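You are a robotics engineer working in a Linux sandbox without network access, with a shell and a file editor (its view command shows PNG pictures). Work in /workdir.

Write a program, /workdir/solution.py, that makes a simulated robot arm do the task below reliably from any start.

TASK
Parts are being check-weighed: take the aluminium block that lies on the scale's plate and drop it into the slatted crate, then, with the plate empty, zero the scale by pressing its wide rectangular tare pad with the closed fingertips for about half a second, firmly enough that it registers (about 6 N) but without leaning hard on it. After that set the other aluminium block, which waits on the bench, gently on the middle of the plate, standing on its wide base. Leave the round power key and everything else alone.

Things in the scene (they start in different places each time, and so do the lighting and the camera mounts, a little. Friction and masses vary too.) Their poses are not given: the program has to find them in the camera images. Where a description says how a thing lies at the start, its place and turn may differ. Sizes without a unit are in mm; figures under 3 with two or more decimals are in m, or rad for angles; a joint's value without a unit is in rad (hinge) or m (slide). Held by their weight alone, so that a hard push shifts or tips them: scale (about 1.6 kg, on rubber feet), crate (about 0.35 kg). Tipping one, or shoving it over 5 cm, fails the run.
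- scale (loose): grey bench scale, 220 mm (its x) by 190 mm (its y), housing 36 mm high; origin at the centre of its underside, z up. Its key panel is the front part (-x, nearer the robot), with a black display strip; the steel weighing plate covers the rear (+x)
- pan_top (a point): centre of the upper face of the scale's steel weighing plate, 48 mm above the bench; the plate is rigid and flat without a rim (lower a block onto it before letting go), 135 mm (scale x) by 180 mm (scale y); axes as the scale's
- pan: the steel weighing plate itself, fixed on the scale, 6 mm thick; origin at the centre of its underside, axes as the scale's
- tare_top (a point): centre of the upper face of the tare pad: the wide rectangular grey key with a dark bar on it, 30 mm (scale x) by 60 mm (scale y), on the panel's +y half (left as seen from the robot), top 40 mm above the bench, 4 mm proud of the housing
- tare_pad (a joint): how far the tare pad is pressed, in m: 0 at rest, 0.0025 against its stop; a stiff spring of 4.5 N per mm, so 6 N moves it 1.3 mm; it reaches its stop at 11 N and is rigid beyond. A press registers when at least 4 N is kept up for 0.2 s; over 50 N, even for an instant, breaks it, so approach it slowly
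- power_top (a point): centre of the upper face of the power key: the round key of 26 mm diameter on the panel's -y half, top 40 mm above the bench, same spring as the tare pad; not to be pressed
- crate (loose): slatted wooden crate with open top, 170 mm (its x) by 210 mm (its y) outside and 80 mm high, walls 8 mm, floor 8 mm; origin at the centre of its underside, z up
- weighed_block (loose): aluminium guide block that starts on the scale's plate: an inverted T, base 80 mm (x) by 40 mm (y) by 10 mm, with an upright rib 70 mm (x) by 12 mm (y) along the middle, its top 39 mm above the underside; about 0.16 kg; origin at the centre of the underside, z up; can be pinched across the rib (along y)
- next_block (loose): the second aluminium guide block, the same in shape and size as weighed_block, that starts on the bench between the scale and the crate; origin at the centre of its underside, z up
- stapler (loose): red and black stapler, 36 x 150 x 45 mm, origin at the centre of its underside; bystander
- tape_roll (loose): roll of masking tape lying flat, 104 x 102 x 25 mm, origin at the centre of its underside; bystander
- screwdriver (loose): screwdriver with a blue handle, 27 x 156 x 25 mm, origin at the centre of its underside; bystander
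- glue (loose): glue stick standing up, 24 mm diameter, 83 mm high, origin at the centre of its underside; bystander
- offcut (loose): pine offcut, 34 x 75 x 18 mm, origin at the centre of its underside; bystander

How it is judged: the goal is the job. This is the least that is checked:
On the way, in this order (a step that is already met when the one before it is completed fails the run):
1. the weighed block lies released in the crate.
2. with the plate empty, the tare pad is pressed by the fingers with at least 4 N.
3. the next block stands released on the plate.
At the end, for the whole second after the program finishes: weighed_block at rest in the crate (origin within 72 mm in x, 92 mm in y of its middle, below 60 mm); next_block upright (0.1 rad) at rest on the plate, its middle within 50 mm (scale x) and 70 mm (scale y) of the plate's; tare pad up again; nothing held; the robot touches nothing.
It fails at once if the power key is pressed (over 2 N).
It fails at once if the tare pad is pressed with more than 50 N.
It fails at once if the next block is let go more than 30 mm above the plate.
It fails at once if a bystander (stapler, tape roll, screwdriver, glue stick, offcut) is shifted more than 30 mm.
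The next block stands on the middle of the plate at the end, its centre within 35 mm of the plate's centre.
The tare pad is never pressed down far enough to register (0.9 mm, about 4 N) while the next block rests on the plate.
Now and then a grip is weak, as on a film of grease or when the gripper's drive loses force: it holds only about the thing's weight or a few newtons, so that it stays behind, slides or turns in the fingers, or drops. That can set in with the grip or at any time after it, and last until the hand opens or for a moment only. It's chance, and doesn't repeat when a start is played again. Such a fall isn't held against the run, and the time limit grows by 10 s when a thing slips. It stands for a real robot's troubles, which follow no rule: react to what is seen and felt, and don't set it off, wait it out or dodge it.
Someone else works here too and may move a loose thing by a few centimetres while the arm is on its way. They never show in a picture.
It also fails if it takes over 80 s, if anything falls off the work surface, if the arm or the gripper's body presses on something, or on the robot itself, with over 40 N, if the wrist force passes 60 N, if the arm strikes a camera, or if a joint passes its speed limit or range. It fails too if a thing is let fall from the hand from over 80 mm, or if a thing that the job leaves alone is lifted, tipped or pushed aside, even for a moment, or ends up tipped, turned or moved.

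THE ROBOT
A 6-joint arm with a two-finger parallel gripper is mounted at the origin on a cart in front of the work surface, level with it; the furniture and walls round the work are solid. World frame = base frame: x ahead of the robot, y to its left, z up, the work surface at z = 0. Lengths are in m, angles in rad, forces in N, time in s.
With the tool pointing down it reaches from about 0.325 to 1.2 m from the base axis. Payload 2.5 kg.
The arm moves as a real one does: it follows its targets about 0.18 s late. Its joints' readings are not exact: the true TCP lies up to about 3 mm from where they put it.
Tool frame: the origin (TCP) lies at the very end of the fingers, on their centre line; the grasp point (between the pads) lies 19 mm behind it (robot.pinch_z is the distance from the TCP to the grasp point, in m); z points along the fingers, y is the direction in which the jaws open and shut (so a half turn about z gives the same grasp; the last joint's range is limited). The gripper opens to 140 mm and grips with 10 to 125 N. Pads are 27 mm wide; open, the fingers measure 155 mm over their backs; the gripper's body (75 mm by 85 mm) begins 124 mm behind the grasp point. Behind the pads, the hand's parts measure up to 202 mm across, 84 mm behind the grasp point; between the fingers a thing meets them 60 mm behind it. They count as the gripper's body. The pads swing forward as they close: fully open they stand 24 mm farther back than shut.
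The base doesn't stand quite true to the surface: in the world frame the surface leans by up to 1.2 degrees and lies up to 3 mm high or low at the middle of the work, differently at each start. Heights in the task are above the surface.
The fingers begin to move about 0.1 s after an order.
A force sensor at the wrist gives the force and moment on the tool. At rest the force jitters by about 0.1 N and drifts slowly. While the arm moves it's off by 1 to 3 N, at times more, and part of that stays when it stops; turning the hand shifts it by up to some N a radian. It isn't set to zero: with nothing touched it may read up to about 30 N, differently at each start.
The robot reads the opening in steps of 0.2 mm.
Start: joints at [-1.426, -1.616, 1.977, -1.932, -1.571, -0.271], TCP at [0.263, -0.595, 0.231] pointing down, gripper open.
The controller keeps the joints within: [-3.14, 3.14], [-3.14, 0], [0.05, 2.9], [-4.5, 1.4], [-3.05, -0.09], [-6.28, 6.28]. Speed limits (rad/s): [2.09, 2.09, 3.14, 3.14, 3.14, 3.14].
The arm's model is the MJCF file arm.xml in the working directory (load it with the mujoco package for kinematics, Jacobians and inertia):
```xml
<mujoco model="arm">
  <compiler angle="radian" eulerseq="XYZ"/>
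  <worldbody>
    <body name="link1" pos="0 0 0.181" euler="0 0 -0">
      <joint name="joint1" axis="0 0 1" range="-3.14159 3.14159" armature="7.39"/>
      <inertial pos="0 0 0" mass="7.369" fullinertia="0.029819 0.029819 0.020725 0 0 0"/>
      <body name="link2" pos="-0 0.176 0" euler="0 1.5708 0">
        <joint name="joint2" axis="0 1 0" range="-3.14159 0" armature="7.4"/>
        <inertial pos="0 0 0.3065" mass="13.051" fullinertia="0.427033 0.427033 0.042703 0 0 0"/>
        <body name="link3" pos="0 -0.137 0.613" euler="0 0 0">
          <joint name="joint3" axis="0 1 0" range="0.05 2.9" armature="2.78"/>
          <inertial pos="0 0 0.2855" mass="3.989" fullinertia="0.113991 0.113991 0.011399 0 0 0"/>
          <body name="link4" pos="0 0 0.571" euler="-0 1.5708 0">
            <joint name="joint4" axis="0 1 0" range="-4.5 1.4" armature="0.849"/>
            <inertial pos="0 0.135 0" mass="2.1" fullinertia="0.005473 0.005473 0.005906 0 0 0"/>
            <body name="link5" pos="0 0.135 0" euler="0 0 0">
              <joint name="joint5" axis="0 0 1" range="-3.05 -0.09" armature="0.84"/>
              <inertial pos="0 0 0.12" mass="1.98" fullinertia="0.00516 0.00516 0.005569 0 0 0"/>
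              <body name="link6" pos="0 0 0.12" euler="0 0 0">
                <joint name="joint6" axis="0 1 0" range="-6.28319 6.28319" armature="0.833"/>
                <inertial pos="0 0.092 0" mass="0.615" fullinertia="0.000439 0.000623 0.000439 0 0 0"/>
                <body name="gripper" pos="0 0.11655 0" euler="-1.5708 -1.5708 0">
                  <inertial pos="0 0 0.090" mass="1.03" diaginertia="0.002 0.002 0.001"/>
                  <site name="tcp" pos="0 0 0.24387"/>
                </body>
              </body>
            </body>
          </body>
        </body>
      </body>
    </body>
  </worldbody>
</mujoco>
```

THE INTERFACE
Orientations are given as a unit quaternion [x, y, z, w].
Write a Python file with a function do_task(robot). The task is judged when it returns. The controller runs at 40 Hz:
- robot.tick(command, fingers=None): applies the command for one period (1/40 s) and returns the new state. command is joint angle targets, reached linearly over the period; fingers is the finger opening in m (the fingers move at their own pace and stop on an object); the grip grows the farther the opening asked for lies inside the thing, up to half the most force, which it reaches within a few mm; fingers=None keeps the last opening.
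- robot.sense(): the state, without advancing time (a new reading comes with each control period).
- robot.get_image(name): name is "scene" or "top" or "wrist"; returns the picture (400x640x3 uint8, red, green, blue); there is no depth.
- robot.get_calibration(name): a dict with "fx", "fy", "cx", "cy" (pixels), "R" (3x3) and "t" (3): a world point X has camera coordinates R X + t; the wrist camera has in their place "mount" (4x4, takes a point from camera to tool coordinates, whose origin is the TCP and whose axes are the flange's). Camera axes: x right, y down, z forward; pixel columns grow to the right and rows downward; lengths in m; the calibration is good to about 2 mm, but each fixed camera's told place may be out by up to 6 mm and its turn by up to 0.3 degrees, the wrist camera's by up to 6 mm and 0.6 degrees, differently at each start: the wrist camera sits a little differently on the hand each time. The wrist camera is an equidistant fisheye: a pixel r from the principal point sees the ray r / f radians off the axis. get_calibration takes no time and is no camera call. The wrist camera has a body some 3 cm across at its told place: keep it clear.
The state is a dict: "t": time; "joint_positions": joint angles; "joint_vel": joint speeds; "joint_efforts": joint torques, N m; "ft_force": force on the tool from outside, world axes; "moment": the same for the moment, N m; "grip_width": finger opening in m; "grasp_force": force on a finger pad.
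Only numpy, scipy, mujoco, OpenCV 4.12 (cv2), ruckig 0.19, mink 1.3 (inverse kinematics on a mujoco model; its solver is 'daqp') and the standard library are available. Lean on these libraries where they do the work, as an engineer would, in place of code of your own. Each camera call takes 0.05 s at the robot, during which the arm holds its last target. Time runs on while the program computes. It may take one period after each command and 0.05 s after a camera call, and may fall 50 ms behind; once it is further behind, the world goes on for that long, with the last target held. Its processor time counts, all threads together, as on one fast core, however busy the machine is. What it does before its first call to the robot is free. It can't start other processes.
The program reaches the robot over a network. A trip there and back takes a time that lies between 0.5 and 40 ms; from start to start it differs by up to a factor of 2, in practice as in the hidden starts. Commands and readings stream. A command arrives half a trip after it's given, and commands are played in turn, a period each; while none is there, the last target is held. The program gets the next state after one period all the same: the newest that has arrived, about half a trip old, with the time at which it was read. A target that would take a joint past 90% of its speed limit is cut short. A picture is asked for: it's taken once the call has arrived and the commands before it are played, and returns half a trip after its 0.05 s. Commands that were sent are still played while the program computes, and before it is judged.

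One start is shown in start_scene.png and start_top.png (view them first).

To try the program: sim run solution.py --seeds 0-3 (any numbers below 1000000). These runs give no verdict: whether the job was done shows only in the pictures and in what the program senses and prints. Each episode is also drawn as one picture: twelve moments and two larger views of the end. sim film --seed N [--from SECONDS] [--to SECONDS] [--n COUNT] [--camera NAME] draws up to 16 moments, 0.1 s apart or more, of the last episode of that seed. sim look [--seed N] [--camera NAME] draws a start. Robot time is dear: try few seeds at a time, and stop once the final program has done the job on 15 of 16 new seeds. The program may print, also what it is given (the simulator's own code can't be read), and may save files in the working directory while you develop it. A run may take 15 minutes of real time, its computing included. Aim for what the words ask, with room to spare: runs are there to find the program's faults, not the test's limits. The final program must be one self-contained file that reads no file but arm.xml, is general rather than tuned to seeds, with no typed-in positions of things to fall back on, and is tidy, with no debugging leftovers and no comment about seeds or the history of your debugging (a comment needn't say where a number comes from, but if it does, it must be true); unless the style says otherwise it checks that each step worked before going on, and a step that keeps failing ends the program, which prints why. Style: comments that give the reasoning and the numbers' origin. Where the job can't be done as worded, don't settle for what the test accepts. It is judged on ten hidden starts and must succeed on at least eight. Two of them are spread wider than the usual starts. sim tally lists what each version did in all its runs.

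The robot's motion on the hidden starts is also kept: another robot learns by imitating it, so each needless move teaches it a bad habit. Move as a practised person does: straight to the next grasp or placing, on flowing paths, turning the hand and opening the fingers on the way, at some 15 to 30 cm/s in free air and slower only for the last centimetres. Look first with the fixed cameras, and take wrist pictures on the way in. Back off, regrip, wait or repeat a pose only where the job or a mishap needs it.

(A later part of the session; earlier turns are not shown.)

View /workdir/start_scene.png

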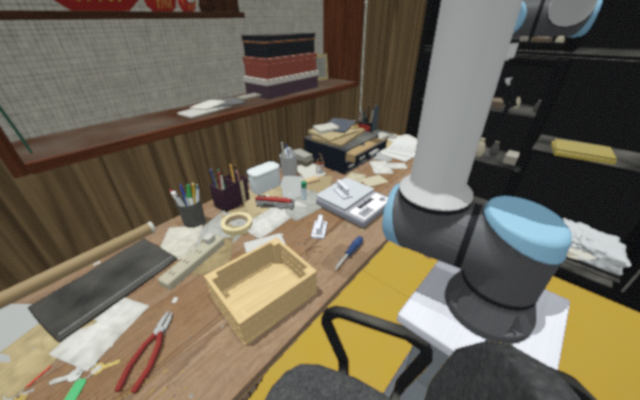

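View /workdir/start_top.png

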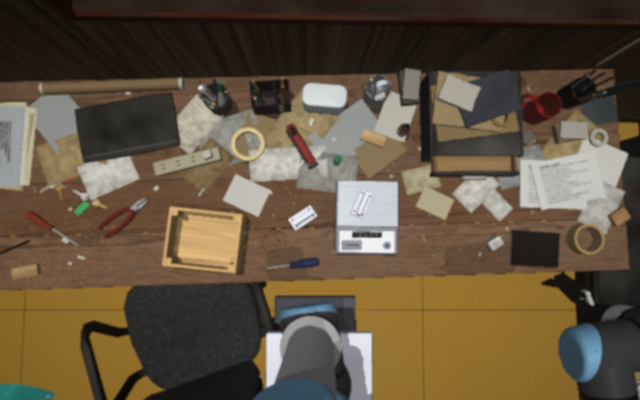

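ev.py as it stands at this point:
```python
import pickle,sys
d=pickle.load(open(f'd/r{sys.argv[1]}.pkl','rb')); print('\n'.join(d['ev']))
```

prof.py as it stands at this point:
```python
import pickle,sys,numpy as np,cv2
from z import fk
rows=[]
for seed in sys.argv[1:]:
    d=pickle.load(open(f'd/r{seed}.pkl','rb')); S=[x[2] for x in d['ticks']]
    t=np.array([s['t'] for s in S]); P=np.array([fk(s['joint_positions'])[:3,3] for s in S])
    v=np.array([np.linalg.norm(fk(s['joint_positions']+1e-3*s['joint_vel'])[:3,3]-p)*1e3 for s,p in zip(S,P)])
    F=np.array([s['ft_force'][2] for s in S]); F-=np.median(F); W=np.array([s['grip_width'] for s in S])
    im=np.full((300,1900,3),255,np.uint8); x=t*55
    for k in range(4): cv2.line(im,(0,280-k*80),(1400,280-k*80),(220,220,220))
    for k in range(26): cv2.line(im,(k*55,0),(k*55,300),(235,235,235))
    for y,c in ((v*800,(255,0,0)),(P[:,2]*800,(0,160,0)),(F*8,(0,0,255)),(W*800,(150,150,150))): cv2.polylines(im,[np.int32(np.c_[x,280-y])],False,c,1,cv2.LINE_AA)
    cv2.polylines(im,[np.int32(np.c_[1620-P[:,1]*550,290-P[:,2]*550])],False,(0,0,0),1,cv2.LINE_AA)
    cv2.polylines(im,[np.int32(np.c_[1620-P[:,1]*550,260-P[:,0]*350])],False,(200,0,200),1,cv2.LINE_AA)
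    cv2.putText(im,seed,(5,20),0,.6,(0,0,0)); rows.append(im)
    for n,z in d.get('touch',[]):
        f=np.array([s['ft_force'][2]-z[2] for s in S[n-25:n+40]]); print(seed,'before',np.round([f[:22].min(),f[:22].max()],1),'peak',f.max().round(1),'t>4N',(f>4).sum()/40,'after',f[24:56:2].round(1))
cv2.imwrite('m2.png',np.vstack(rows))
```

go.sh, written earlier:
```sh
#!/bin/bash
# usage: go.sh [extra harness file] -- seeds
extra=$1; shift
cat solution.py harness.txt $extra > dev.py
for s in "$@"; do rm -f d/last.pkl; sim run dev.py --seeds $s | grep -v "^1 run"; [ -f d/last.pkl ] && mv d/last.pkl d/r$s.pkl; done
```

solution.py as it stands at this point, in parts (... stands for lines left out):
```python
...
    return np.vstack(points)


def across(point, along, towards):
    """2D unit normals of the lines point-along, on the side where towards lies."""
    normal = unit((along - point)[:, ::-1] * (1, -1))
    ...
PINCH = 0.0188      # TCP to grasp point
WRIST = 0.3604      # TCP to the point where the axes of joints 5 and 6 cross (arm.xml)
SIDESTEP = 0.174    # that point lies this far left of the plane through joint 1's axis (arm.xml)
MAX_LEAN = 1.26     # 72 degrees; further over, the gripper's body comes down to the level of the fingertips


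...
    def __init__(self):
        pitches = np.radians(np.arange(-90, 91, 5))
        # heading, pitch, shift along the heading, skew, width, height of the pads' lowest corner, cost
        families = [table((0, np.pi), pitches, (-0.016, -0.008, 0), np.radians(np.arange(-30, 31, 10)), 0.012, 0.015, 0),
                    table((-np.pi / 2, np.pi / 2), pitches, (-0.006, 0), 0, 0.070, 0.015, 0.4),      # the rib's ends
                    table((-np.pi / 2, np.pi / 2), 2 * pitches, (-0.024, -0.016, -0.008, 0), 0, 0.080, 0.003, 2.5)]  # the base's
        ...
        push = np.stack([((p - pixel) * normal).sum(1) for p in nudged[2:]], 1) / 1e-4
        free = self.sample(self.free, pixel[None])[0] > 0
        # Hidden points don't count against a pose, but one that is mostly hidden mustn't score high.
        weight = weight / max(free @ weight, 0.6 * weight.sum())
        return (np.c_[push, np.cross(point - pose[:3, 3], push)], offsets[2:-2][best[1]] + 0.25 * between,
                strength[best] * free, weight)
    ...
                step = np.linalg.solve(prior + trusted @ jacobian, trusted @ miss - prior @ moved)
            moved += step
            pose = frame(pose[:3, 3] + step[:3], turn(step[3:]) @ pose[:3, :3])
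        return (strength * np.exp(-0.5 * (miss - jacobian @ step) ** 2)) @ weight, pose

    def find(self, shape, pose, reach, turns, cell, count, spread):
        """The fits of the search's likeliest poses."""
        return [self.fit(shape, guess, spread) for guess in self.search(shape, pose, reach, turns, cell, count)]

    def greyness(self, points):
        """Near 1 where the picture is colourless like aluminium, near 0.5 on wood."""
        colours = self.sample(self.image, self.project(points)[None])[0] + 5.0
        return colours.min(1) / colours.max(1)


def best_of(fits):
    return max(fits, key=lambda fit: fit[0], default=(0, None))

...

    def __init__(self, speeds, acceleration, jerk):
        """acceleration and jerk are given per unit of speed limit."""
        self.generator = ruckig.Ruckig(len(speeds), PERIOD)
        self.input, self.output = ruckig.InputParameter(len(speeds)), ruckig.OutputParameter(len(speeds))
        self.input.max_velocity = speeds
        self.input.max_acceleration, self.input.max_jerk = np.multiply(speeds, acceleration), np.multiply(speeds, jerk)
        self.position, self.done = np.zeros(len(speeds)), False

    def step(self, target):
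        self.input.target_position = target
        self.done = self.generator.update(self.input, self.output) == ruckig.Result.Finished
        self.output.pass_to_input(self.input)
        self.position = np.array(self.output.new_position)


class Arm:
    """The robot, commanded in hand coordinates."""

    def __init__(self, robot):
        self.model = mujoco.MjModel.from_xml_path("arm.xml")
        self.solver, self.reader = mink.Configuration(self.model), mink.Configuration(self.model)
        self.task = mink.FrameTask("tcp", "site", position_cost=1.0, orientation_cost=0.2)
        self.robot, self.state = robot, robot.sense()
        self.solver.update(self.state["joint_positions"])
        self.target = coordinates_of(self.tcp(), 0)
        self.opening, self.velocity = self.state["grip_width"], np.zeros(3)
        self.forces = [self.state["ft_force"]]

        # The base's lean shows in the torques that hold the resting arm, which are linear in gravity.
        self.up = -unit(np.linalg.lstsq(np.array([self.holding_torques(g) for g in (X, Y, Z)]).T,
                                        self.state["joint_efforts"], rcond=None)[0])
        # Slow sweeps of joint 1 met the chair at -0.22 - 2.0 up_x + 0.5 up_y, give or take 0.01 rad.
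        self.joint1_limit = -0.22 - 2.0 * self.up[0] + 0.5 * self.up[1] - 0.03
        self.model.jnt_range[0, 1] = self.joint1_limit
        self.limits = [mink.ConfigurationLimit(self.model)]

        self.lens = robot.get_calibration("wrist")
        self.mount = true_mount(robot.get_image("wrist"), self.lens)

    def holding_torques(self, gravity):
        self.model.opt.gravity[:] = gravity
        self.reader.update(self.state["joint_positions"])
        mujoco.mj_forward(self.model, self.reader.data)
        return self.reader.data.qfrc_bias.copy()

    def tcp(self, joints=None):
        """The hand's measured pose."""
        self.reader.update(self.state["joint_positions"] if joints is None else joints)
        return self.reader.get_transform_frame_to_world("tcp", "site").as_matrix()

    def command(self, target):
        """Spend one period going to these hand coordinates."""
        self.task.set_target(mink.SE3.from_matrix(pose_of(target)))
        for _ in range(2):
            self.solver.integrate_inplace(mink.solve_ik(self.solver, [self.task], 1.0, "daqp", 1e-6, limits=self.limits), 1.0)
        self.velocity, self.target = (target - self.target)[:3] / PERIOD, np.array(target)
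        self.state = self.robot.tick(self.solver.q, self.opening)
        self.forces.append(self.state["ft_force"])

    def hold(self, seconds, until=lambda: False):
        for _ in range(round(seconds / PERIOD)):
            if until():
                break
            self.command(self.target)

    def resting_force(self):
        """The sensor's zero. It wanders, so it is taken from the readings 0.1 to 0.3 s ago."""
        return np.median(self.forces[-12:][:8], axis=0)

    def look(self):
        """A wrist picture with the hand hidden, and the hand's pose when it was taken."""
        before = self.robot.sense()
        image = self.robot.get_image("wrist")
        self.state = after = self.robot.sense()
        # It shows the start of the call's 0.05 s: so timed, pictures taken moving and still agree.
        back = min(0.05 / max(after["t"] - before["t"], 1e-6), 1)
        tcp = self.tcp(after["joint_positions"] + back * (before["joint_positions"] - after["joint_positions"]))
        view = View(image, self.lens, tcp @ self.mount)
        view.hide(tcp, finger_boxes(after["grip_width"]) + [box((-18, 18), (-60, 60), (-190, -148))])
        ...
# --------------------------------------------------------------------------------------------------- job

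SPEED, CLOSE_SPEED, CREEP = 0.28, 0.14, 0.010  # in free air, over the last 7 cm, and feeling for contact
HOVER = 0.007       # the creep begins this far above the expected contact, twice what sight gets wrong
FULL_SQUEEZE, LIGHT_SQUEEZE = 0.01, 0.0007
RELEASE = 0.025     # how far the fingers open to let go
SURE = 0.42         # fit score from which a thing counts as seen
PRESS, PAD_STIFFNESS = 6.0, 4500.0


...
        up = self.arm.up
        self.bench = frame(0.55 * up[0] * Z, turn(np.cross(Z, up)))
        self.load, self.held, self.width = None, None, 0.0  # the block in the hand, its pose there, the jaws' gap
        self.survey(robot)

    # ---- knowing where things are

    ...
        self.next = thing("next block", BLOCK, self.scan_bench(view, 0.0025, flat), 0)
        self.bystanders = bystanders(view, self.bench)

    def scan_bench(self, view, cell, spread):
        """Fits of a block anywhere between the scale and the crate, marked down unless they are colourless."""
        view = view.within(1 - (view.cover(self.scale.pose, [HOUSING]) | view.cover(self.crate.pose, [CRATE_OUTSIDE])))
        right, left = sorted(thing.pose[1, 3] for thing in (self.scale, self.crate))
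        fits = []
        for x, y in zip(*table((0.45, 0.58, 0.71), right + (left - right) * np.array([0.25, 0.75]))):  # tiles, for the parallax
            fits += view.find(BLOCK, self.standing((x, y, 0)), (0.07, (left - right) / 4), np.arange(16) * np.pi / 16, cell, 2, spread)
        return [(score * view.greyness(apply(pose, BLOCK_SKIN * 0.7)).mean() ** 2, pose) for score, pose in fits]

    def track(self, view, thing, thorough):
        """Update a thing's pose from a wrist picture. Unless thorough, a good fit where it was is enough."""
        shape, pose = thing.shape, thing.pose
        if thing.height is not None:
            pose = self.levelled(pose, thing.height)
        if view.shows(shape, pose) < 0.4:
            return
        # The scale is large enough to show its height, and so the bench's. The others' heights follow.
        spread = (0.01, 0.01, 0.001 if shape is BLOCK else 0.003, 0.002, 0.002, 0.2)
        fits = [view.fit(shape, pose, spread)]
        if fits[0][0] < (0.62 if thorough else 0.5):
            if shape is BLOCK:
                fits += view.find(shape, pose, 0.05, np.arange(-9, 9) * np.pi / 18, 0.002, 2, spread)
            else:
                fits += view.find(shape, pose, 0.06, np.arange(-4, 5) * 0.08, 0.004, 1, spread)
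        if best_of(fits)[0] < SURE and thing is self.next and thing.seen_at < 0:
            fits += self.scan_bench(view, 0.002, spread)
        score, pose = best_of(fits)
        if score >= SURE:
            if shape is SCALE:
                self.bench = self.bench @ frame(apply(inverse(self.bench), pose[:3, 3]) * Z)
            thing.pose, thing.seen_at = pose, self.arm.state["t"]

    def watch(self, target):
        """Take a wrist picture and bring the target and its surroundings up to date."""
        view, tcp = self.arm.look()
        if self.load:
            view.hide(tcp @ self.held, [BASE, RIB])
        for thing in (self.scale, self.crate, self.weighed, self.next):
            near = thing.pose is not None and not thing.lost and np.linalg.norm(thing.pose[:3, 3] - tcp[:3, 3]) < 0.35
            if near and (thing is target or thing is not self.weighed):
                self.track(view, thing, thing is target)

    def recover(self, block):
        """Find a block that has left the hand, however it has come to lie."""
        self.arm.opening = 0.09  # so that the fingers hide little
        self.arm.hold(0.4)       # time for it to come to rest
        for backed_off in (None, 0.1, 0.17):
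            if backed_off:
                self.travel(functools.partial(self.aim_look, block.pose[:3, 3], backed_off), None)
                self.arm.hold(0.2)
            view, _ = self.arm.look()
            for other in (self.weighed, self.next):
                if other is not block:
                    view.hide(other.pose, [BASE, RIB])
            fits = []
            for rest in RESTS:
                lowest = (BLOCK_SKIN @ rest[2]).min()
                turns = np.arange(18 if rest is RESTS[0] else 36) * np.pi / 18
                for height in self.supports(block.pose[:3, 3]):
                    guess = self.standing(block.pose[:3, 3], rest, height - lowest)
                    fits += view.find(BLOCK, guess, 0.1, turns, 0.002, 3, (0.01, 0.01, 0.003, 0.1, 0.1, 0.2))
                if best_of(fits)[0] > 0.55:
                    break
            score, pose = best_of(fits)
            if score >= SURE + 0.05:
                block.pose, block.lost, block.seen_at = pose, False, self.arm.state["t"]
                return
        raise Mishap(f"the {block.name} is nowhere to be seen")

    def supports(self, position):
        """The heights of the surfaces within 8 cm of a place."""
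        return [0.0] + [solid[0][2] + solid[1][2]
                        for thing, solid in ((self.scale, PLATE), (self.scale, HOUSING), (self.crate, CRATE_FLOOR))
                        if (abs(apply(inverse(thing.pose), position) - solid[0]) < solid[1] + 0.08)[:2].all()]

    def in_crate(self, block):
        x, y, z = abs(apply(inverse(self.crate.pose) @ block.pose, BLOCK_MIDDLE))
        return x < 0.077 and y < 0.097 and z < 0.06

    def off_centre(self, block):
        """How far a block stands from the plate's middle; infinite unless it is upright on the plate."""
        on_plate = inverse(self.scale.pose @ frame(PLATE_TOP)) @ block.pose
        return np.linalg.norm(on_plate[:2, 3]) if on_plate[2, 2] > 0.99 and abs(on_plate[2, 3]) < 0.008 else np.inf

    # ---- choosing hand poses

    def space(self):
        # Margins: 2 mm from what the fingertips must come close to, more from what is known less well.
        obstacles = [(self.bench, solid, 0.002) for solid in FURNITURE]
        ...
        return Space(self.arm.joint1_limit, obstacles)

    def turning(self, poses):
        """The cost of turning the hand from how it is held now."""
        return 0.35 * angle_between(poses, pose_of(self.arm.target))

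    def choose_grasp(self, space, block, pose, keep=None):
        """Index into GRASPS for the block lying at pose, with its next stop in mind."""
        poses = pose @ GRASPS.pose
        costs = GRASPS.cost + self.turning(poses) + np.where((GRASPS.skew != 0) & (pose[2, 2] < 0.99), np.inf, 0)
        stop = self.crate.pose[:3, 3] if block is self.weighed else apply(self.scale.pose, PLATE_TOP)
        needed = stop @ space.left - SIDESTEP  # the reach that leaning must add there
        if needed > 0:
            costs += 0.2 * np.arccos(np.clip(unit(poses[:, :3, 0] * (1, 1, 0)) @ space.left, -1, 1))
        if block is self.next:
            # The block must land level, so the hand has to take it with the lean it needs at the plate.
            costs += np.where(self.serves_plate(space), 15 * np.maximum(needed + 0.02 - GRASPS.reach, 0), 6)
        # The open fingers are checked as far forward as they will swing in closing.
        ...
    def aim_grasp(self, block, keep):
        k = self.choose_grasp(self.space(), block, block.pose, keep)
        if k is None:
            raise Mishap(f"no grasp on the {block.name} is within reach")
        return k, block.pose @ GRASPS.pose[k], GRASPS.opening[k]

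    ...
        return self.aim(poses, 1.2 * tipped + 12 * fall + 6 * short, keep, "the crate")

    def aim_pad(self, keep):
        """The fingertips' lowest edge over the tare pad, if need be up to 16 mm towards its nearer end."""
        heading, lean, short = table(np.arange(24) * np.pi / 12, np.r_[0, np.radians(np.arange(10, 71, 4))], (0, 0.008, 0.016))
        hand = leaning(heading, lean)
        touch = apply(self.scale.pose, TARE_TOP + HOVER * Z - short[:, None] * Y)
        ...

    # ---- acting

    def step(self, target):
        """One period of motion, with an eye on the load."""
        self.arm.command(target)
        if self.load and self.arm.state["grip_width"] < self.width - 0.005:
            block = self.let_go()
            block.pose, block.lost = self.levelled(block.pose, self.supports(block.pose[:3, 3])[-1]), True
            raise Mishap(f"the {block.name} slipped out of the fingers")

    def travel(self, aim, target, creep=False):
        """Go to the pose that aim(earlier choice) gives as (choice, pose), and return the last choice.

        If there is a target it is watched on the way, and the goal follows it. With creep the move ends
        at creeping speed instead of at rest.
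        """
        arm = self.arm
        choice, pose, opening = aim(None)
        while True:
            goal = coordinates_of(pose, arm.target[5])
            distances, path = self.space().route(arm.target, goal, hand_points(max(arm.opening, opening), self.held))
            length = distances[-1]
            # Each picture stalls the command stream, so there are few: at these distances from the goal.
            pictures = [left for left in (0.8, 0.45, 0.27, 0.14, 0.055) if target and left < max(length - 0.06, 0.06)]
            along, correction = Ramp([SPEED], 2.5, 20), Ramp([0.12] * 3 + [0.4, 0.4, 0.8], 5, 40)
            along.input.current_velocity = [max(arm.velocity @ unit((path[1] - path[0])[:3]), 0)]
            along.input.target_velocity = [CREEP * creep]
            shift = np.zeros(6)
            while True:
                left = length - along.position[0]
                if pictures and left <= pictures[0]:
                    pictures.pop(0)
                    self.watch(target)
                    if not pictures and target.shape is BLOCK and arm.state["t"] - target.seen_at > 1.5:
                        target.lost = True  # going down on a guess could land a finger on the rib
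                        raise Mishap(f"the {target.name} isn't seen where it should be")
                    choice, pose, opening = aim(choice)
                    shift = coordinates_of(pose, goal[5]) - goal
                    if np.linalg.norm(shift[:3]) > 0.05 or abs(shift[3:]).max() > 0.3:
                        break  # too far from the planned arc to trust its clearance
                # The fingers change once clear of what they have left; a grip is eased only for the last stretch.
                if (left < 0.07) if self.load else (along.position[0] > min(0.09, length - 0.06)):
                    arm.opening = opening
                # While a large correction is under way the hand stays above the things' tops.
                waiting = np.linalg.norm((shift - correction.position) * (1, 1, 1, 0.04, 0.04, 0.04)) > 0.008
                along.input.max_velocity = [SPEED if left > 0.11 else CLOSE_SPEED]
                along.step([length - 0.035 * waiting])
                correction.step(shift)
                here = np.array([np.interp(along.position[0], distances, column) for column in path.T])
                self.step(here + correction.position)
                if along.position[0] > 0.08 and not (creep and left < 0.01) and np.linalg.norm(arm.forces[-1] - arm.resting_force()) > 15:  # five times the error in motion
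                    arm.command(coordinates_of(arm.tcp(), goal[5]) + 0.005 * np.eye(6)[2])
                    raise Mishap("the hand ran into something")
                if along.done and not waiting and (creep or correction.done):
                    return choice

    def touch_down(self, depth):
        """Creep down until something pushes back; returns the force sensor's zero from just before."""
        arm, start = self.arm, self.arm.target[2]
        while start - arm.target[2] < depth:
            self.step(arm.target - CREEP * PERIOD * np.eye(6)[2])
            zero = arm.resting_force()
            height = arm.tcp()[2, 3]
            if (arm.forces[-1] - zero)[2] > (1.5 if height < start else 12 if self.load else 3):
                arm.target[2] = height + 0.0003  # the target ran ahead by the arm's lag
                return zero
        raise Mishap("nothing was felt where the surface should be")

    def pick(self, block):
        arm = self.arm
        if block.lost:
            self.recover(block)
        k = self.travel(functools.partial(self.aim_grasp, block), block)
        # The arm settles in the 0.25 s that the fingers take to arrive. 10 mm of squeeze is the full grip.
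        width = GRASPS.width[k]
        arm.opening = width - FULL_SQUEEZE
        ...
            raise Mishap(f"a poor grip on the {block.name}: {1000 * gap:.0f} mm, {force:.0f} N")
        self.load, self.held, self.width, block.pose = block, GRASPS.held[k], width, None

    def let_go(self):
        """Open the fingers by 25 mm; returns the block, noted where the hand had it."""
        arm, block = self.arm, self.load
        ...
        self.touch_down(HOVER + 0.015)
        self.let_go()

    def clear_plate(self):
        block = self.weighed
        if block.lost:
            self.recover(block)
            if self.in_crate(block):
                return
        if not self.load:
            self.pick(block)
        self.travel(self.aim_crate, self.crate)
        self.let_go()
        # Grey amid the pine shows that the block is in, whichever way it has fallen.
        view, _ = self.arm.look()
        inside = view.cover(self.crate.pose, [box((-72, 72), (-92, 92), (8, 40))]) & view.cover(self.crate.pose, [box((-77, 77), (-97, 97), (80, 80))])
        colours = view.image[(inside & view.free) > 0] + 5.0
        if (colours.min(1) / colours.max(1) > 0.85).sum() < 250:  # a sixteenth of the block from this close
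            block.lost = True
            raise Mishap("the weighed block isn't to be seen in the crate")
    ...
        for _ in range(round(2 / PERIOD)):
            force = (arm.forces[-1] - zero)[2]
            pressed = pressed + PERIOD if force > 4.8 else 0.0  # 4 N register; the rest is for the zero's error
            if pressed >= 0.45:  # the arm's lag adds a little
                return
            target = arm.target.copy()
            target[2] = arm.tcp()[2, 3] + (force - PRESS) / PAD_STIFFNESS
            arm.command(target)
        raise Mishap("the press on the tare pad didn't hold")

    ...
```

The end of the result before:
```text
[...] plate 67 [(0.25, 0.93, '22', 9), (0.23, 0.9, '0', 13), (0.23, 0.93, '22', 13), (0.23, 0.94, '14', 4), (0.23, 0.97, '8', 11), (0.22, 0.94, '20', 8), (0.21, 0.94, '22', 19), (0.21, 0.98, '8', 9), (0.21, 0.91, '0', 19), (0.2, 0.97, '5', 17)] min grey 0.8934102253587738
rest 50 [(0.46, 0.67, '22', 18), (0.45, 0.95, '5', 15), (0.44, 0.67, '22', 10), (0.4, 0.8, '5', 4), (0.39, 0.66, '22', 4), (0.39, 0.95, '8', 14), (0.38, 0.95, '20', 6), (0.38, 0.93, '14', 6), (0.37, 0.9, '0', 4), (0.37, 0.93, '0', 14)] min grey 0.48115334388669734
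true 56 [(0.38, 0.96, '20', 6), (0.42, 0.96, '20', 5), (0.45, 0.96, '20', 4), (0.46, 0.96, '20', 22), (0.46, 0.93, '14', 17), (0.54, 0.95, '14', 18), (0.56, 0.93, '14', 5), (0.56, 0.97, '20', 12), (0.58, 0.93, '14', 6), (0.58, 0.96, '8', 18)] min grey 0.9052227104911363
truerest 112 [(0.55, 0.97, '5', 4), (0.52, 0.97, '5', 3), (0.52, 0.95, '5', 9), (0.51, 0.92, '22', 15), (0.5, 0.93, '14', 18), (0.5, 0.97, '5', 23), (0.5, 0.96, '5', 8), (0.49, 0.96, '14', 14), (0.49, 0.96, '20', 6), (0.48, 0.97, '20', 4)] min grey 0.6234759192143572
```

```bash
cd /workdir; python3 - <<'E'
s=open('solution.py').read()
def rep(a,b):
    global s
    assert a in s,a
    s=s.replace(a,b)
def between(a,b,new):
    global s
    i=s.index(a); j=s.index(b,i); s=s[:i]+new+s[j:]

# ---- vision
rep('''        return (strength * np.exp(-0.5 * (miss - jacobian @ step) ** 2)) @ weight, pose
''','''        score = (strength * np.exp(-0.5 * (miss - jacobian @ step) ** 2)) @ weight
        if shape is BLOCK:  # outlines on the cluttered bench can mimic a block, but seldom its lack of colour
            colours = self.sample(self.image, self.project(apply(pose, 0.7 * BLOCK_SKIN))[None])[0]
            score *= min(greyness(colours).mean() / 0.9, 1) ** 2
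        return score, pose
''')
between("    def greyness(self","def best_of",'''
def greyness(colours):
    """Above 0.9 for aluminium in any light; 0.7 at most for the woods."""
    return (colours.min(-1) + 5.0) / (colours.max(-1) + 5.0)


''')
rep("max(free @ weight, 0.6 * weight.sum())","max(free @ weight, (0.35 if shape is SCALE else 0.6) * weight.sum())")
between("    def scan_bench","    def watch",'''    def scan_bench(self, view, cell, spread):
        """Fits of an upright block anywhere on the bench between the scale and the crate."""
        others = ((self.scale.pose, HOUSING), (self.crate.pose, CRATE_OUTSIDE))
        view = view.within(1 - np.maximum(*(view.cover(pose, [solid]) for pose, solid in others)))
        right, left = sorted(pose[1, 3] for pose, _ in others)
        fits = []
        # In six tiles, since a search takes the whole of its area to be seen from the same side.
        for x, y in zip(*table((0.45, 0.58, 0.71), right + (left - right) * np.array([0.25, 0.75]))):
            fits += view.find(BLOCK, self.standing((x, y, 0)), (0.07, (left - right) / 4),
                              np.arange(16) * np.pi / 16, cell, 2, spread)
        return [fit for fit in fits if not any(over(pose, solid, fit[1][:3, 3], 0.01) for pose, solid in others)]

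    def track(self, view, thing, thorough):
        """Update a thing's pose from a wrist picture."""
        shape, pose = thing.shape, thing.pose
        if thing.height is not None:
            pose = self.levelled(pose, thing.height)
        in_sight = view.shows(shape, pose)
        if in_sight < (0.25 if shape is SCALE else 0.4):
            return
        # The scale is large enough to show its height, and so the bench's. The blocks' heights follow.
        spread = (0.01, 0.01, 0.001 if shape is BLOCK else 0.003, 0.002, 0.002, 0.2)
        fits = [view.fit(shape, pose, spread)]
        if fits[0][0] < (0.6 if thorough else 0.5):  # it may have been moved by a few centimetres
            if shape is BLOCK:
                fits += view.find(shape, pose, 0.05, np.arange(-9, 9) * np.pi / 18, 0.002, 2, spread)
            else:
                fits += view.find(shape, pose, 0.06, np.arange(-4, 5) * 0.08, 0.004, 1, spread)
        if best_of(fits)[0] < SURE and thing is self.next and thing.seen_at < 0:
            fits += self.scan_bench(view, 0.002, spread)
        score, found = best_of(fits)
        # A sighting that repeats the last one needs less proof, and adds nothing if it is only a glimpse.
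        stayed = thing.seen_at > 0 and np.linalg.norm((found - pose)[:3, 3]) < 0.006 and angle_between(found, pose) < 0.06
        if score >= (SURE - 0.07 if stayed else SURE if shape is BLOCK else SURE + 0.1):
            thing.seen_at = self.arm.state["t"]
            if in_sight > 0.5 or not stayed:
                thing.pose = found
                if shape is SCALE:
                    self.bench = self.bench @ frame(apply(inverse(self.bench), found[:3, 3]) * Z)

''')
rep("SURE = 0.42 ","SURE = 0.35 ")
rep('''def across(point''','''def over(pose, solid, position, margin):
    """Whether position lies over a box at pose, or within margin of it."""
    return (abs(apply(inverse(pose), position) - solid[0]) < solid[1] + margin)[:2].all()


def across(point''')
between("    def recover","    def off_centre",'''    def recover(self, block):
        """Find a block that isn't where it should be, however it has come to lie."""
        self.arm.opening = max(self.arm.opening, 0.06)  # so that the fingers hide little
        self.arm.hold(0.3)                              # time for it to come to rest
        for distance in (None, 0.1, 0.17):
            if distance:
                self.travel(functools.partial(self.aim_look, block.pose[:3, 3], distance), None)
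                self.arm.hold(0.2)
            view, _ = self.arm.look()
            if block is self.weighed and self.crate_holds_metal(view):
                block.lost, self.cleared = False, True
                return
            view.hide((self.next if block is self.weighed else self.weighed).pose, [BASE, RIB])
            spread, fits = (0.01, 0.01, 0.003, 0.1, 0.1, 0.2), []
            for rest in RESTS:
                # A toppled block shows fewer edges, so that false fits of it score about 0.13 higher.
                turns, doubt = (18, 0) if rest is RESTS[0] else (36, 0.13)
                for height in self.supports(block.pose[:3, 3], 0.08):
                    guess = self.standing(block.pose[:3, 3], rest, height - (BLOCK_SKIN @ rest[2]).min())
                    found = view.find(BLOCK, guess, 0.1, np.arange(turns) * np.pi / 18, 0.002, 3, spread)
                    fits += [(score - doubt, pose) for score, pose in found]
                if best_of(fits)[0] > 0.55:
                    break
            if best_of(fits)[0] < SURE and block is self.next:
                fits += self.scan_bench(view, 0.002, spread)
            score, pose = best_of(fits)
            if score >= (SURE if distance else SURE + 0.1):  # a better view is to be had, if in doubt
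                block.pose, block.height, block.lost, block.seen_at = pose, None, False, self.arm.state["t"]
                return
        raise Mishap(f"the {block.name} is nowhere to be seen")

    def supports(self, position, margin):
        """The heights of the surfaces at a place, or within margin of it."""
        solids = ((self.crate, CRATE_FLOOR), (self.scale, HOUSING), (self.scale, PLATE))
        return [0.0] + [solid[0][2] + solid[1][2] for thing, solid in solids if over(thing.pose, solid, position, margin)]

    def crate_holds_metal(self, view):
        """Grey amid the pine shows that the block is in the crate, whichever way it has fallen."""
        inside = view.cover(self.crate.pose, [box((-72, 72), (-92, 92), (8, 40))])
        mouth = view.cover(self.crate.pose, [box((-72, 72), (-92, 92), (80, 80))])
        colours = view.image[(inside & mouth & view.free) > 0]
        # The fingers are grey too, but darker. The whole block covers some 4000 pixels from this close.
        return ((greyness(colours) > 0.85) & (colours[:, 2] > 60)).sum() > 400

''')
rep("        self.survey(robot)\n","        self.cleared = False  # the weighed block has been seen in the crate\n        self.survey(robot)\n")
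between("    def clear_plate","    def tare",'''    def clear_plate(self):
        block = self.weighed
        if block.lost:
            self.recover(block)
        if self.cleared:
            return
        if not self.load:
            self.pick(block)
        self.travel(self.aim_crate, self.crate)
        self.let_go()
        if not self.crate_holds_metal(self.arm.look()[0]):
            block.lost = True
            raise Mishap("the weighed block isn't to be seen in the crate")

''')
rep('''        if block.lost:
            self.recover(block)
        k = self''','''        k = self''')
rep('''            raise Mishap(f"no grasp on the''','''            block.lost = block.seen_at < 0  # then the top picture may be to blame
            raise Mishap(f"no grasp on the''')

# ---- planning
rep('''        """The cost of turning the hand from how it is held now."""
        return 0.35 * angle_between(poses, pose_of(self.arm.target))''','''        """The cost of turning the hand from how it is held now; less on a long way, where it takes no time."""
        way = np.linalg.norm(poses[:, :3, 3] - self.arm.target[:3], axis=1)
        return 0.14 * angle_between(poses, pose_of(self.arm.target)) / np.maximum(way, 0.3)''')
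between("        stop = self.crate.pose","        if block is self.next:\n            # The block must",'''        needed = apply(self.scale.pose, PLATE_TOP) @ space.left - SIDESTEP  # the reach that leaning must add there
        if needed > 0 or (block is self.weighed and self.crate.pose[:3, 3] @ space.left > SIDESTEP):
            # The hand will soon lean left with the camera on top, so it had best head that way already.
            costs += 0.3 * np.arccos(np.clip(unit(poses[:, :3, 0] * (1, 1, 0)) @ space.left, -1, 1))
''')
rep("MAX_LEAN = 1.26     # 72 degrees;","MAX_LEAN = 1.33     # 76 degrees;")
rep("np.radians(np.arange(10, 71, 4))], (0, 0.008, 0.016))","np.radians(np.arange(10, 75, 4))], (0, 0.007, 0.014, 0.02))")
rep("up to 16 mm towards","up to 20 mm towards")
rep("(-0.016, -0.008, 0), np.radians(np.arange(-30, 31, 10))","(-0.024, -0.016, -0.008, 0), np.radians(np.arange(-40, 41, 10))")

# ---- motion
rep("ruckig.Ruckig(len(speeds), PERIOD)","ruckig.Ruckig(len(speeds), PERIOD / 2)")
between("    def step(self, target):\n        self.input","class Arm",'''    def step(self, target, half_periods=2):
        self.input.target_position = target
        for _ in range(half_periods):
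            self.done = self.generator.update(self.input, self.output) == ruckig.Result.Finished
            self.output.pass_to_input(self.input)
            if self.done:
                break
        self.position = np.array(self.output.new_position)


''')
between("    def step(self, target):\n        \"\"\"One period","    def touch_down",'''    def step(self, target):
        """One period of motion, with a feel for the load."""
        arm = self.arm
        arm.command(target)
        # However weak the grip, the pads feel something as long as the block is between them.
        self.unfelt = self.unfelt + 1 if arm.state["grasp_force"] < 0.05 else 0
        if self.load and (arm.state["grip_width"] < self.width - 0.005 or self.unfelt > 2):
            self.halt()
            block = self.let_go()
            block.pose, block.lost = self.levelled(block.pose, self.supports(block.pose[:3, 3], 0)[-1]), True
            raise Mishap(f"the {block.name} slipped out of the fingers")

    def halt(self):
        """Stop as soon as the arm can, above all if it is on its way down."""
        arm = self.arm
        if arm.velocity[2] < 0 or arm.target[2] < arm.tcp()[2, 3]:
            arm.command(coordinates_of(frame(0.008 * Z) @ arm.tcp(), arm.target[5]))

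    def travel(self, aim, target, creep=False):
        """Go where aim says, and return its last choice. aim(earlier choice) gives (choice, pose, opening).

        If there is a target it is watched on the way, and the goal follows it. With creep the move ends
        at creeping speed instead of at rest.
        """
        arm = self.arm
        choice, pose, opening = aim(None)
        while True:
            goal = coordinates_of(pose, arm.target[5])
            distances, path = self.space().route(arm.target, goal, hand_points(max(arm.opening, opening), self.held))
            length = distances[-1]
            pictures = [left for left in LOOKS if target and (left < length - 0.09 or left == LOOKS[-1])]
            along, correction = Ramp([SPEED], 2.5, 20), Ramp([0.12] * 3 + [0.4, 0.4, 0.8], 5, 40)
            along.input.current_velocity = [np.clip(arm.velocity @ unit((path[1] - path[0])[:3]), 0, SPEED)]
            along.input.target_velocity = [CREEP * creep]
            shift, hurry = np.zeros(6), 0
            while True:
                gone, left = along.position[0], length - along.position[0]
                # A picture holds the target for three periods. Six periods at one and a half times the
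                # pace, around it, make that up, and the arm's own lag evens out the rest.
                if hurry == 0 and pictures and left <= pictures[0]:
                    hurry = 6
                if hurry == 3:
                    pictures.pop(0)
                    self.watch(target)
                    if not pictures and target.shape is BLOCK and arm.state["t"] - target.seen_at > 1.0:
                        target.lost = True  # going down on a guess could land a finger on the rib
                        raise Mishap(f"the {target.name} isn't seen where it should be")
                    choice, pose, opening = aim(choice)
                    shift = coordinates_of(pose, goal[5]) - goal
                    if np.linalg.norm(shift[:3]) > 0.045 or abs(shift[3:]).max() > 0.3:
                        break  # too far from the planned arc to trust its clearance: plan anew
                # The fingers change once clear of what they have left; a grip is eased only at the very end.
                if (left < 0.015) if self.load else (gone > min(0.09, length - 0.06)):
                    arm.opening = opening
                # While a large correction is under way the hand stays above the things' tops.
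                waiting = np.linalg.norm((shift - correction.position) * (1, 1, 1, 0.04, 0.04, 0.04)) > 0.008
                along.input.max_velocity = [SPEED if left > 0.11 else CLOSE_SPEED]
                along.step([length - 0.04 * waiting], 3 if hurry else 2)
                correction.step(shift)
                hurry = max(hurry - 1, 0)
                self.step(correction.position + [np.interp(along.position[0], distances, column) for column in path.T])
                # 15 N is five times the sensor's error in motion. Contact at either end is no bump.
                if gone > 0.08 and not (creep and left < 0.01) and np.linalg.norm(arm.forces[-1] - arm.resting_force()) > 15:
                    self.halt()
                    raise Mishap("the hand ran into something")
                if along.done and not waiting and not hurry and (creep or correction.done):
                    return choice

''')
rep("        self.cleared = False","        self.unfelt = 0       # periods for which the pads have felt nothing\n        self.cleared = False")
rep("HOVER = 0.007 ","LOOKS = (0.8, 0.33, 0.16, 0.075)\nHOVER = 0.006 ")
rep("(force - PRESS) / PAD_STIFFNESS\n","(force - PRESS) / PAD_STIFFNESS - PRESS / ARM_STIFFNESS\n")
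rep("PRESS, PAD_STIFFNESS = 6.0, 4500.0","PRESS, PAD_STIFFNESS, ARM_STIFFNESS = 6.0, 4500.0, 33000.0")
rep("pressed >= 0.45:","pressed >= 0.37:")
between("        # The arm settles in","    def let_go",'''        # The arm all but settles in the 0.25 s that the fingers take to arrive. The last bit of its way
        # down is taken back, or it would press the gripped block onto its support.
        arm.target[2] += 0.0006
        width = GRASPS.width[k]
        for _ in range(2):
            arm.opening = width - FULL_SQUEEZE
            arm.hold(0.7, until=lambda: arm.state["grasp_force"] > 25 and arm.state["grip_width"] < width + 0.002)
            gap, force = arm.state["grip_width"], arm.state["grasp_force"]
            if force > 10 and abs(gap - width) < 0.004:
                self.load, self.held, self.width, block.pose = block, GRASPS.held[k], width, None
                return
            arm.opening = GRASPS.opening[k]
            arm.hold(0.3)
            if abs(gap - width) >= 0.004:  # a merely weak grip is worth a second squeeze on the spot
                break
        raise Mishap(f"a poor grip on the {block.name}: {1000 * gap:.0f} mm, {force:.0f} N")

''')
open('solution.py','w').write(s)
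E
cat >> harness.txt <<'E'
def _cm(j,a,r,t,sc):
    v=a[0]; m=v.cover(j.crate.pose,[box((-72,72),(-92,92),(8,40))])&v.cover(j.crate.pose,[box((-72,72),(-92,92),(80,80))])&v.free; c=v.image[m>0]
    ev(j,'METAL',((greyness(c)>.85)&(c[:,2]>60)).sum())
wrap('crate_holds_metal',_cm)
E
OPENBLAS_NUM_THREADS=1 python3 off.py | cut -c1-220
```

```bash
cd /workdir; ./go.sh "" 1 9 39 6; for s in 1 9 39 6; do echo; python3 ev.py $s | grep -vE "track|watch" | cut -c1-120; done; python3 prof.py 1 9 39 6
```

View /workdir/m2.png

```text
Traceback (most recent call last):
  File "/workdir/off.py", line 45, in <module>
    ims.append(o[110:310,140:500]); run(k)
                                    ~~~^^^
  File "/workdir/off.py", line 28, in run
    pick(j.weighed); c,p=go(j.aim_crate); b=p@j.held; out.append(f"crate {desc(p)} tip{np.degrees(np.arccos(min(1,b[2,2]))):3.0f} z{(apply(b,BLOCK_SKIN)[:,2].min()-j.crate.pose[2,3]-.008)*1000:3.0f}"); j.let_go()
    ~~~~^^^^^^^^^^^
  File "/workdir/off.py", line 24, in pick
    c,p=go(functools.partial(j.aim_grasp,b)); lay=b.pose
        ~~^^^^^^^^^^^^^^^^^^^^^^^^^^^^^^^^^^
  File "/workdir/off.py", line 21, in go
    t=time.process_time(); c,p=aim(None); t1=time.process_time(); aim(c); tm.append((t1-t,time.process_time()-t1))
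                           ^^^
ValueError: too many values to unpack (expected 2)
```

```text
seed 1: ran (23.6 s, 0.24 s of it while the program computed)
  peaks (forces smoothed over 0.04 s; joint_speed as a share of its limit): {'wrist_N': 9.03, 'joint_speed': 0.52}
  printed:
    done: the next block stands 21 mm from the plate's middle
seed 1 drawn, picture: /workdir/pics/film_20_1.png
seed 9: ran (22.75 s, 0.17 s of it while the program computed)
  peaks (forces smoothed over 0.04 s; joint_speed as a share of its limit): {'wrist_N': 13.48, 'joint_speed': 0.38}; upsets: ['crate was moved 22 mm at 7.9 s']
  printed:
    done: the next block stands 17 mm from the plate's middle
seed 9 drawn, picture: /workdir/pics/film_21_9.png
seed 39: ran (23.7 s, 0.24 s of it while the program computed)
  peaks (forces smoothed over 0.04 s; joint_speed as a share of its limit): {'wrist_N': 29.96, 'joint_speed': 0.7}
  printed:
    done: the next block stands 7 mm from the plate's middle
seed 39 drawn, picture: /workdir/pics/film_22_39.png
seed 6: ran (19.0 s, 0.17 s of it while the program computed)
  peaks (forces smoothed over 0.04 s; joint_speed as a share of its limit): {'wrist_N': 8.98, 'joint_speed': 0.29}
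  printed:
    done: the next block stands 1 mm from the plate's middle
seed 6 drawn, picture: /workdir/pics/film_23_6.png

0.00 up [0.821 0.211] limit -0.277 tipshift [-2.407 -5.081  2.302] 0.87
0.00 top scale [480.6 351.2  -0.4] yaw -4 tilt 1
0.00 top crate [ 447.2 -291.1   -0.4] yaw 2 tilt 1
0.00 top weighed block [536.1 354.6  47. ] yaw -66 tilt 1
0.00 top next block [ 521.5 -112.5    0.1] yaw 1 tilt 1
      route L=1.17 top=0.231 24ms
5.26 ARRIVED 2413 [539.3 336.6  74.8] yaw 83 tilt 60 slack 9
5.66 PICKED 0.010506 26.929643354096093
      route L=0.81 top=0.155 40ms
9.24 ARRIVED 624 [ 450.4 -307.6   60.2] yaw 80 tilt 48 slack 613
9.52 METAL 3428
      route L=0.84 top=0.140 36ms
13.18 ARRIVED 493 [404.8 392.6  59.2] yaw 90 tilt 66 slack 2
13.82 TOUCH mm above expected 1.5
      route L=0.70 top=0.093 16ms
17.52 ARRIVED 2344 [ 535.  -124.2   27.2] yaw -179 tilt 51 slack 65
17.82 PICKED 0.008858 62.80524328351021
      route L=0.65 top=0.139 20ms
20.82 ARRIVED 263 [520.  313.1  79.1] yaw 79 tilt 50 slack 4
21.25 TOUCH mm above expected 3.7

0.00 up [0.639 0.555] limit -0.267 tipshift [0.584 1.659 2.021] 0.85
0.00 top scale [514.8 332.9  -0.3] yaw 8 tilt 1
0.00 top crate [ 511.3 -270.6   -0.3] yaw 12 tilt 1
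0.00 top weighed block [574.6 318.9  47.2] yaw -49 tilt 1
0.00 top next block [455.1 -49.7   2.3] yaw 122 tilt 1
      route L=1.18 top=0.231 28ms
5.30 ARRIVED 2413 [571.6 307.2  73.6] yaw 99 tilt 60 slack 6
5.72 PICKED 0.008446 64.30360291153193
      route L=0.75 top=0.154 52ms
9.62 ARRIVED 756 [ 488.1 -292.8   59.6] yaw 100 tilt 48 slack 569
9.91 METAL 3650
      route L=0.77 top=0.122 24ms
13.36 ARRIVED 488 [418.9 373.3  56.4] yaw 90 tilt 62 slack 10
14.08 TOUCH mm above expected 0.8
      route L=0.55 top=0.094 4ms
17.33 ARRIVED 1012 [453.9 -65.8  27. ] yaw 121 tilt 50 slack 301
17.63 PICKED 0.008652 63.359324440243654
      route L=0.49 top=0.135 8ms
20.11 ARRIVED 83 [542.3 312.6  76.3] yaw 79 tilt 49 slack 1
20.38 TOUCH mm above expected 6.0

0.00 up [-0.928 -0.759] limit -0.224 tipshift [2.184 1.532 3.195] 0.9
0.00 top scale [458.8 307.9   0.5] yaw -6 tilt 1
0.00 top crate [ 500.9 -119.1    0.5] yaw -8 tilt 1
0.00 top weighed block [488.3 284.4  49.1] yaw -51 tilt 1
0.00 top next block [453.8  80.2  -1.8] yaw 27 tilt 1
      route L=1.17 top=0.231 36ms
5.22 ARRIVED 2405 [482.1 296.7  78.4] yaw 110 tilt 55 slack 33
5.59 PICKED 0.009682 61.6108816447354
      route L=0.58 top=0.154 40ms
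8.34 ARRIVED 756 [ 495.6 -102.9   48.9] yaw 100 tilt 48 slack 411
8.61 METAL 3892
      route L=0.62 top=0.129 36ms
11.49 ARRIVED 476 [379.2 367.9  59.2] yaw 90 tilt 50 slack 0
12.12 TOUCH mm above expected 1.8
      route L=0.40 top=0.093 8ms
      route L=0.26 top=0.104 8ms
      route L=0.35 top=0.125 4ms
      route L=0.20 top=0.099 8ms
      route L=0.17 top=0.079 8ms
18.52 ARRIVED 2790 [450.9  86.7  20.4] yaw 117 tilt 40 slack 174
18.82 PICKED 0.06695 60.23155110888183
      route L=0.34 top=0.133 4ms
20.73 ARRIVED 351 [497.7 305.5  79.3] yaw 81 tilt 41 slack 1
21.35 TOUCH mm above expected 1.6

0.00 up [ 0.686 -0.051] limit -0.274 tipshift [-0.372  0.736 -1.138] 0.89
0.00 top scale [ 602.8 -150.5   -0.4] yaw -3 tilt 1
0.00 top crate [469.3 315.5  -0.4] yaw -5 tilt 1
0.00 top weighed block [ 645.5 -150.1   47.2] yaw 73 tilt 1
0.00 top next block [649.2 129.8  -0.2] yaw 37 tilt 1
      route L=0.84 top=0.231 28ms
4.03 ARRIVED 679 [ 644.1 -147.7   64.6] yaw 72 tilt 1 slack 141
4.33 PICKED 0.009064 63.294843435287476
      route L=0.63 top=0.145 48ms
7.30 ARRIVED 618 [460.9 281.   63. ] yaw 80 tilt 42 slack 19
7.58 METAL 4053
      route L=0.54 top=0.123 16ms
10.22 ARRIVED 144 [521.1 -99.8  50. ] yaw 30 tilt 0 slack 129
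10.99 TOUCH mm above expected 0.3
      route L=0.37 top=0.089 8ms
13.49 ARRIVED 931 [657.9 137.   25.4] yaw 38 tilt 34 slack 30
13.79 PICKED 0.008858 63.68967877031537
      route L=0.39 top=0.137 23ms
15.88 ARRIVED 40 [ 650.7 -144.7   79.2] yaw 40 tilt 35 slack 307
16.63 TOUCH mm above expected 0.5
1 before [-0.3  0.2] peak 6.1 t>4N 0.625 after [1.8 3.5 4.4 5.1 5.3 5.7 5.8 5.9 6.  6.  6.  6.1 5.9 5.3 3.7 0.1]
1 before [-1.   0.7] peak 8.7 t>4N 0.075 after [1.7 8.7 5.4 1.7 1.9 1.9 1.9 1.7 1.6 1.5 1.1 1.3 1.5 1.4 0.9 1.3]
9 before [-0.5  0.1] peak 6.1 t>4N 0.65 after [1.7 3.1 4.  4.6 5.  5.2 5.3 5.7 5.8 5.9 6.  6.  6.  6.1 5.6 4.5]
9 before [-0.9  3.8] peak 3.8 t>4N 0.0 after [3.7 3.7 3.5 1.6 1.9 1.9 1.9 1.5 1.4 1.3 1.2 0.8 0.3 1.  1.6 1.1]
39 before [-0.8  0.2] peak 5.8 t>4N 0.625 after [1.8 3.1 3.9 4.4 5.  5.1 5.3 5.4 5.6 5.6 5.7 5.8 5.8 5.8 5.3 4. ]
39 before [-0.4  0.2] peak 12.6 t>4N 0.125 after [ 6.4 12.6  9.6  2.4  2.5  2.4  2.3  2.1  1.8  1.8  1.4  1.5  1.1  1.3  1.4  1.4]
6 before [-0.7  0.1] peak 6.2 t>4N 0.625 after [ 1.6  3.8  4.8  5.4  5.6  5.8  6.   6.1  6.1  6.1  6.2  6.1  6.   5.1  2.5 -0.7]
6 before [-0.3  0.2] peak 12.4 t>4N 0.15 after [ 7.6 12.4  9.6  1.5  1.9  2.   2.   1.7  1.4  1.6  1.1  1.1  1.   1.3  0.7  1.8]
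```

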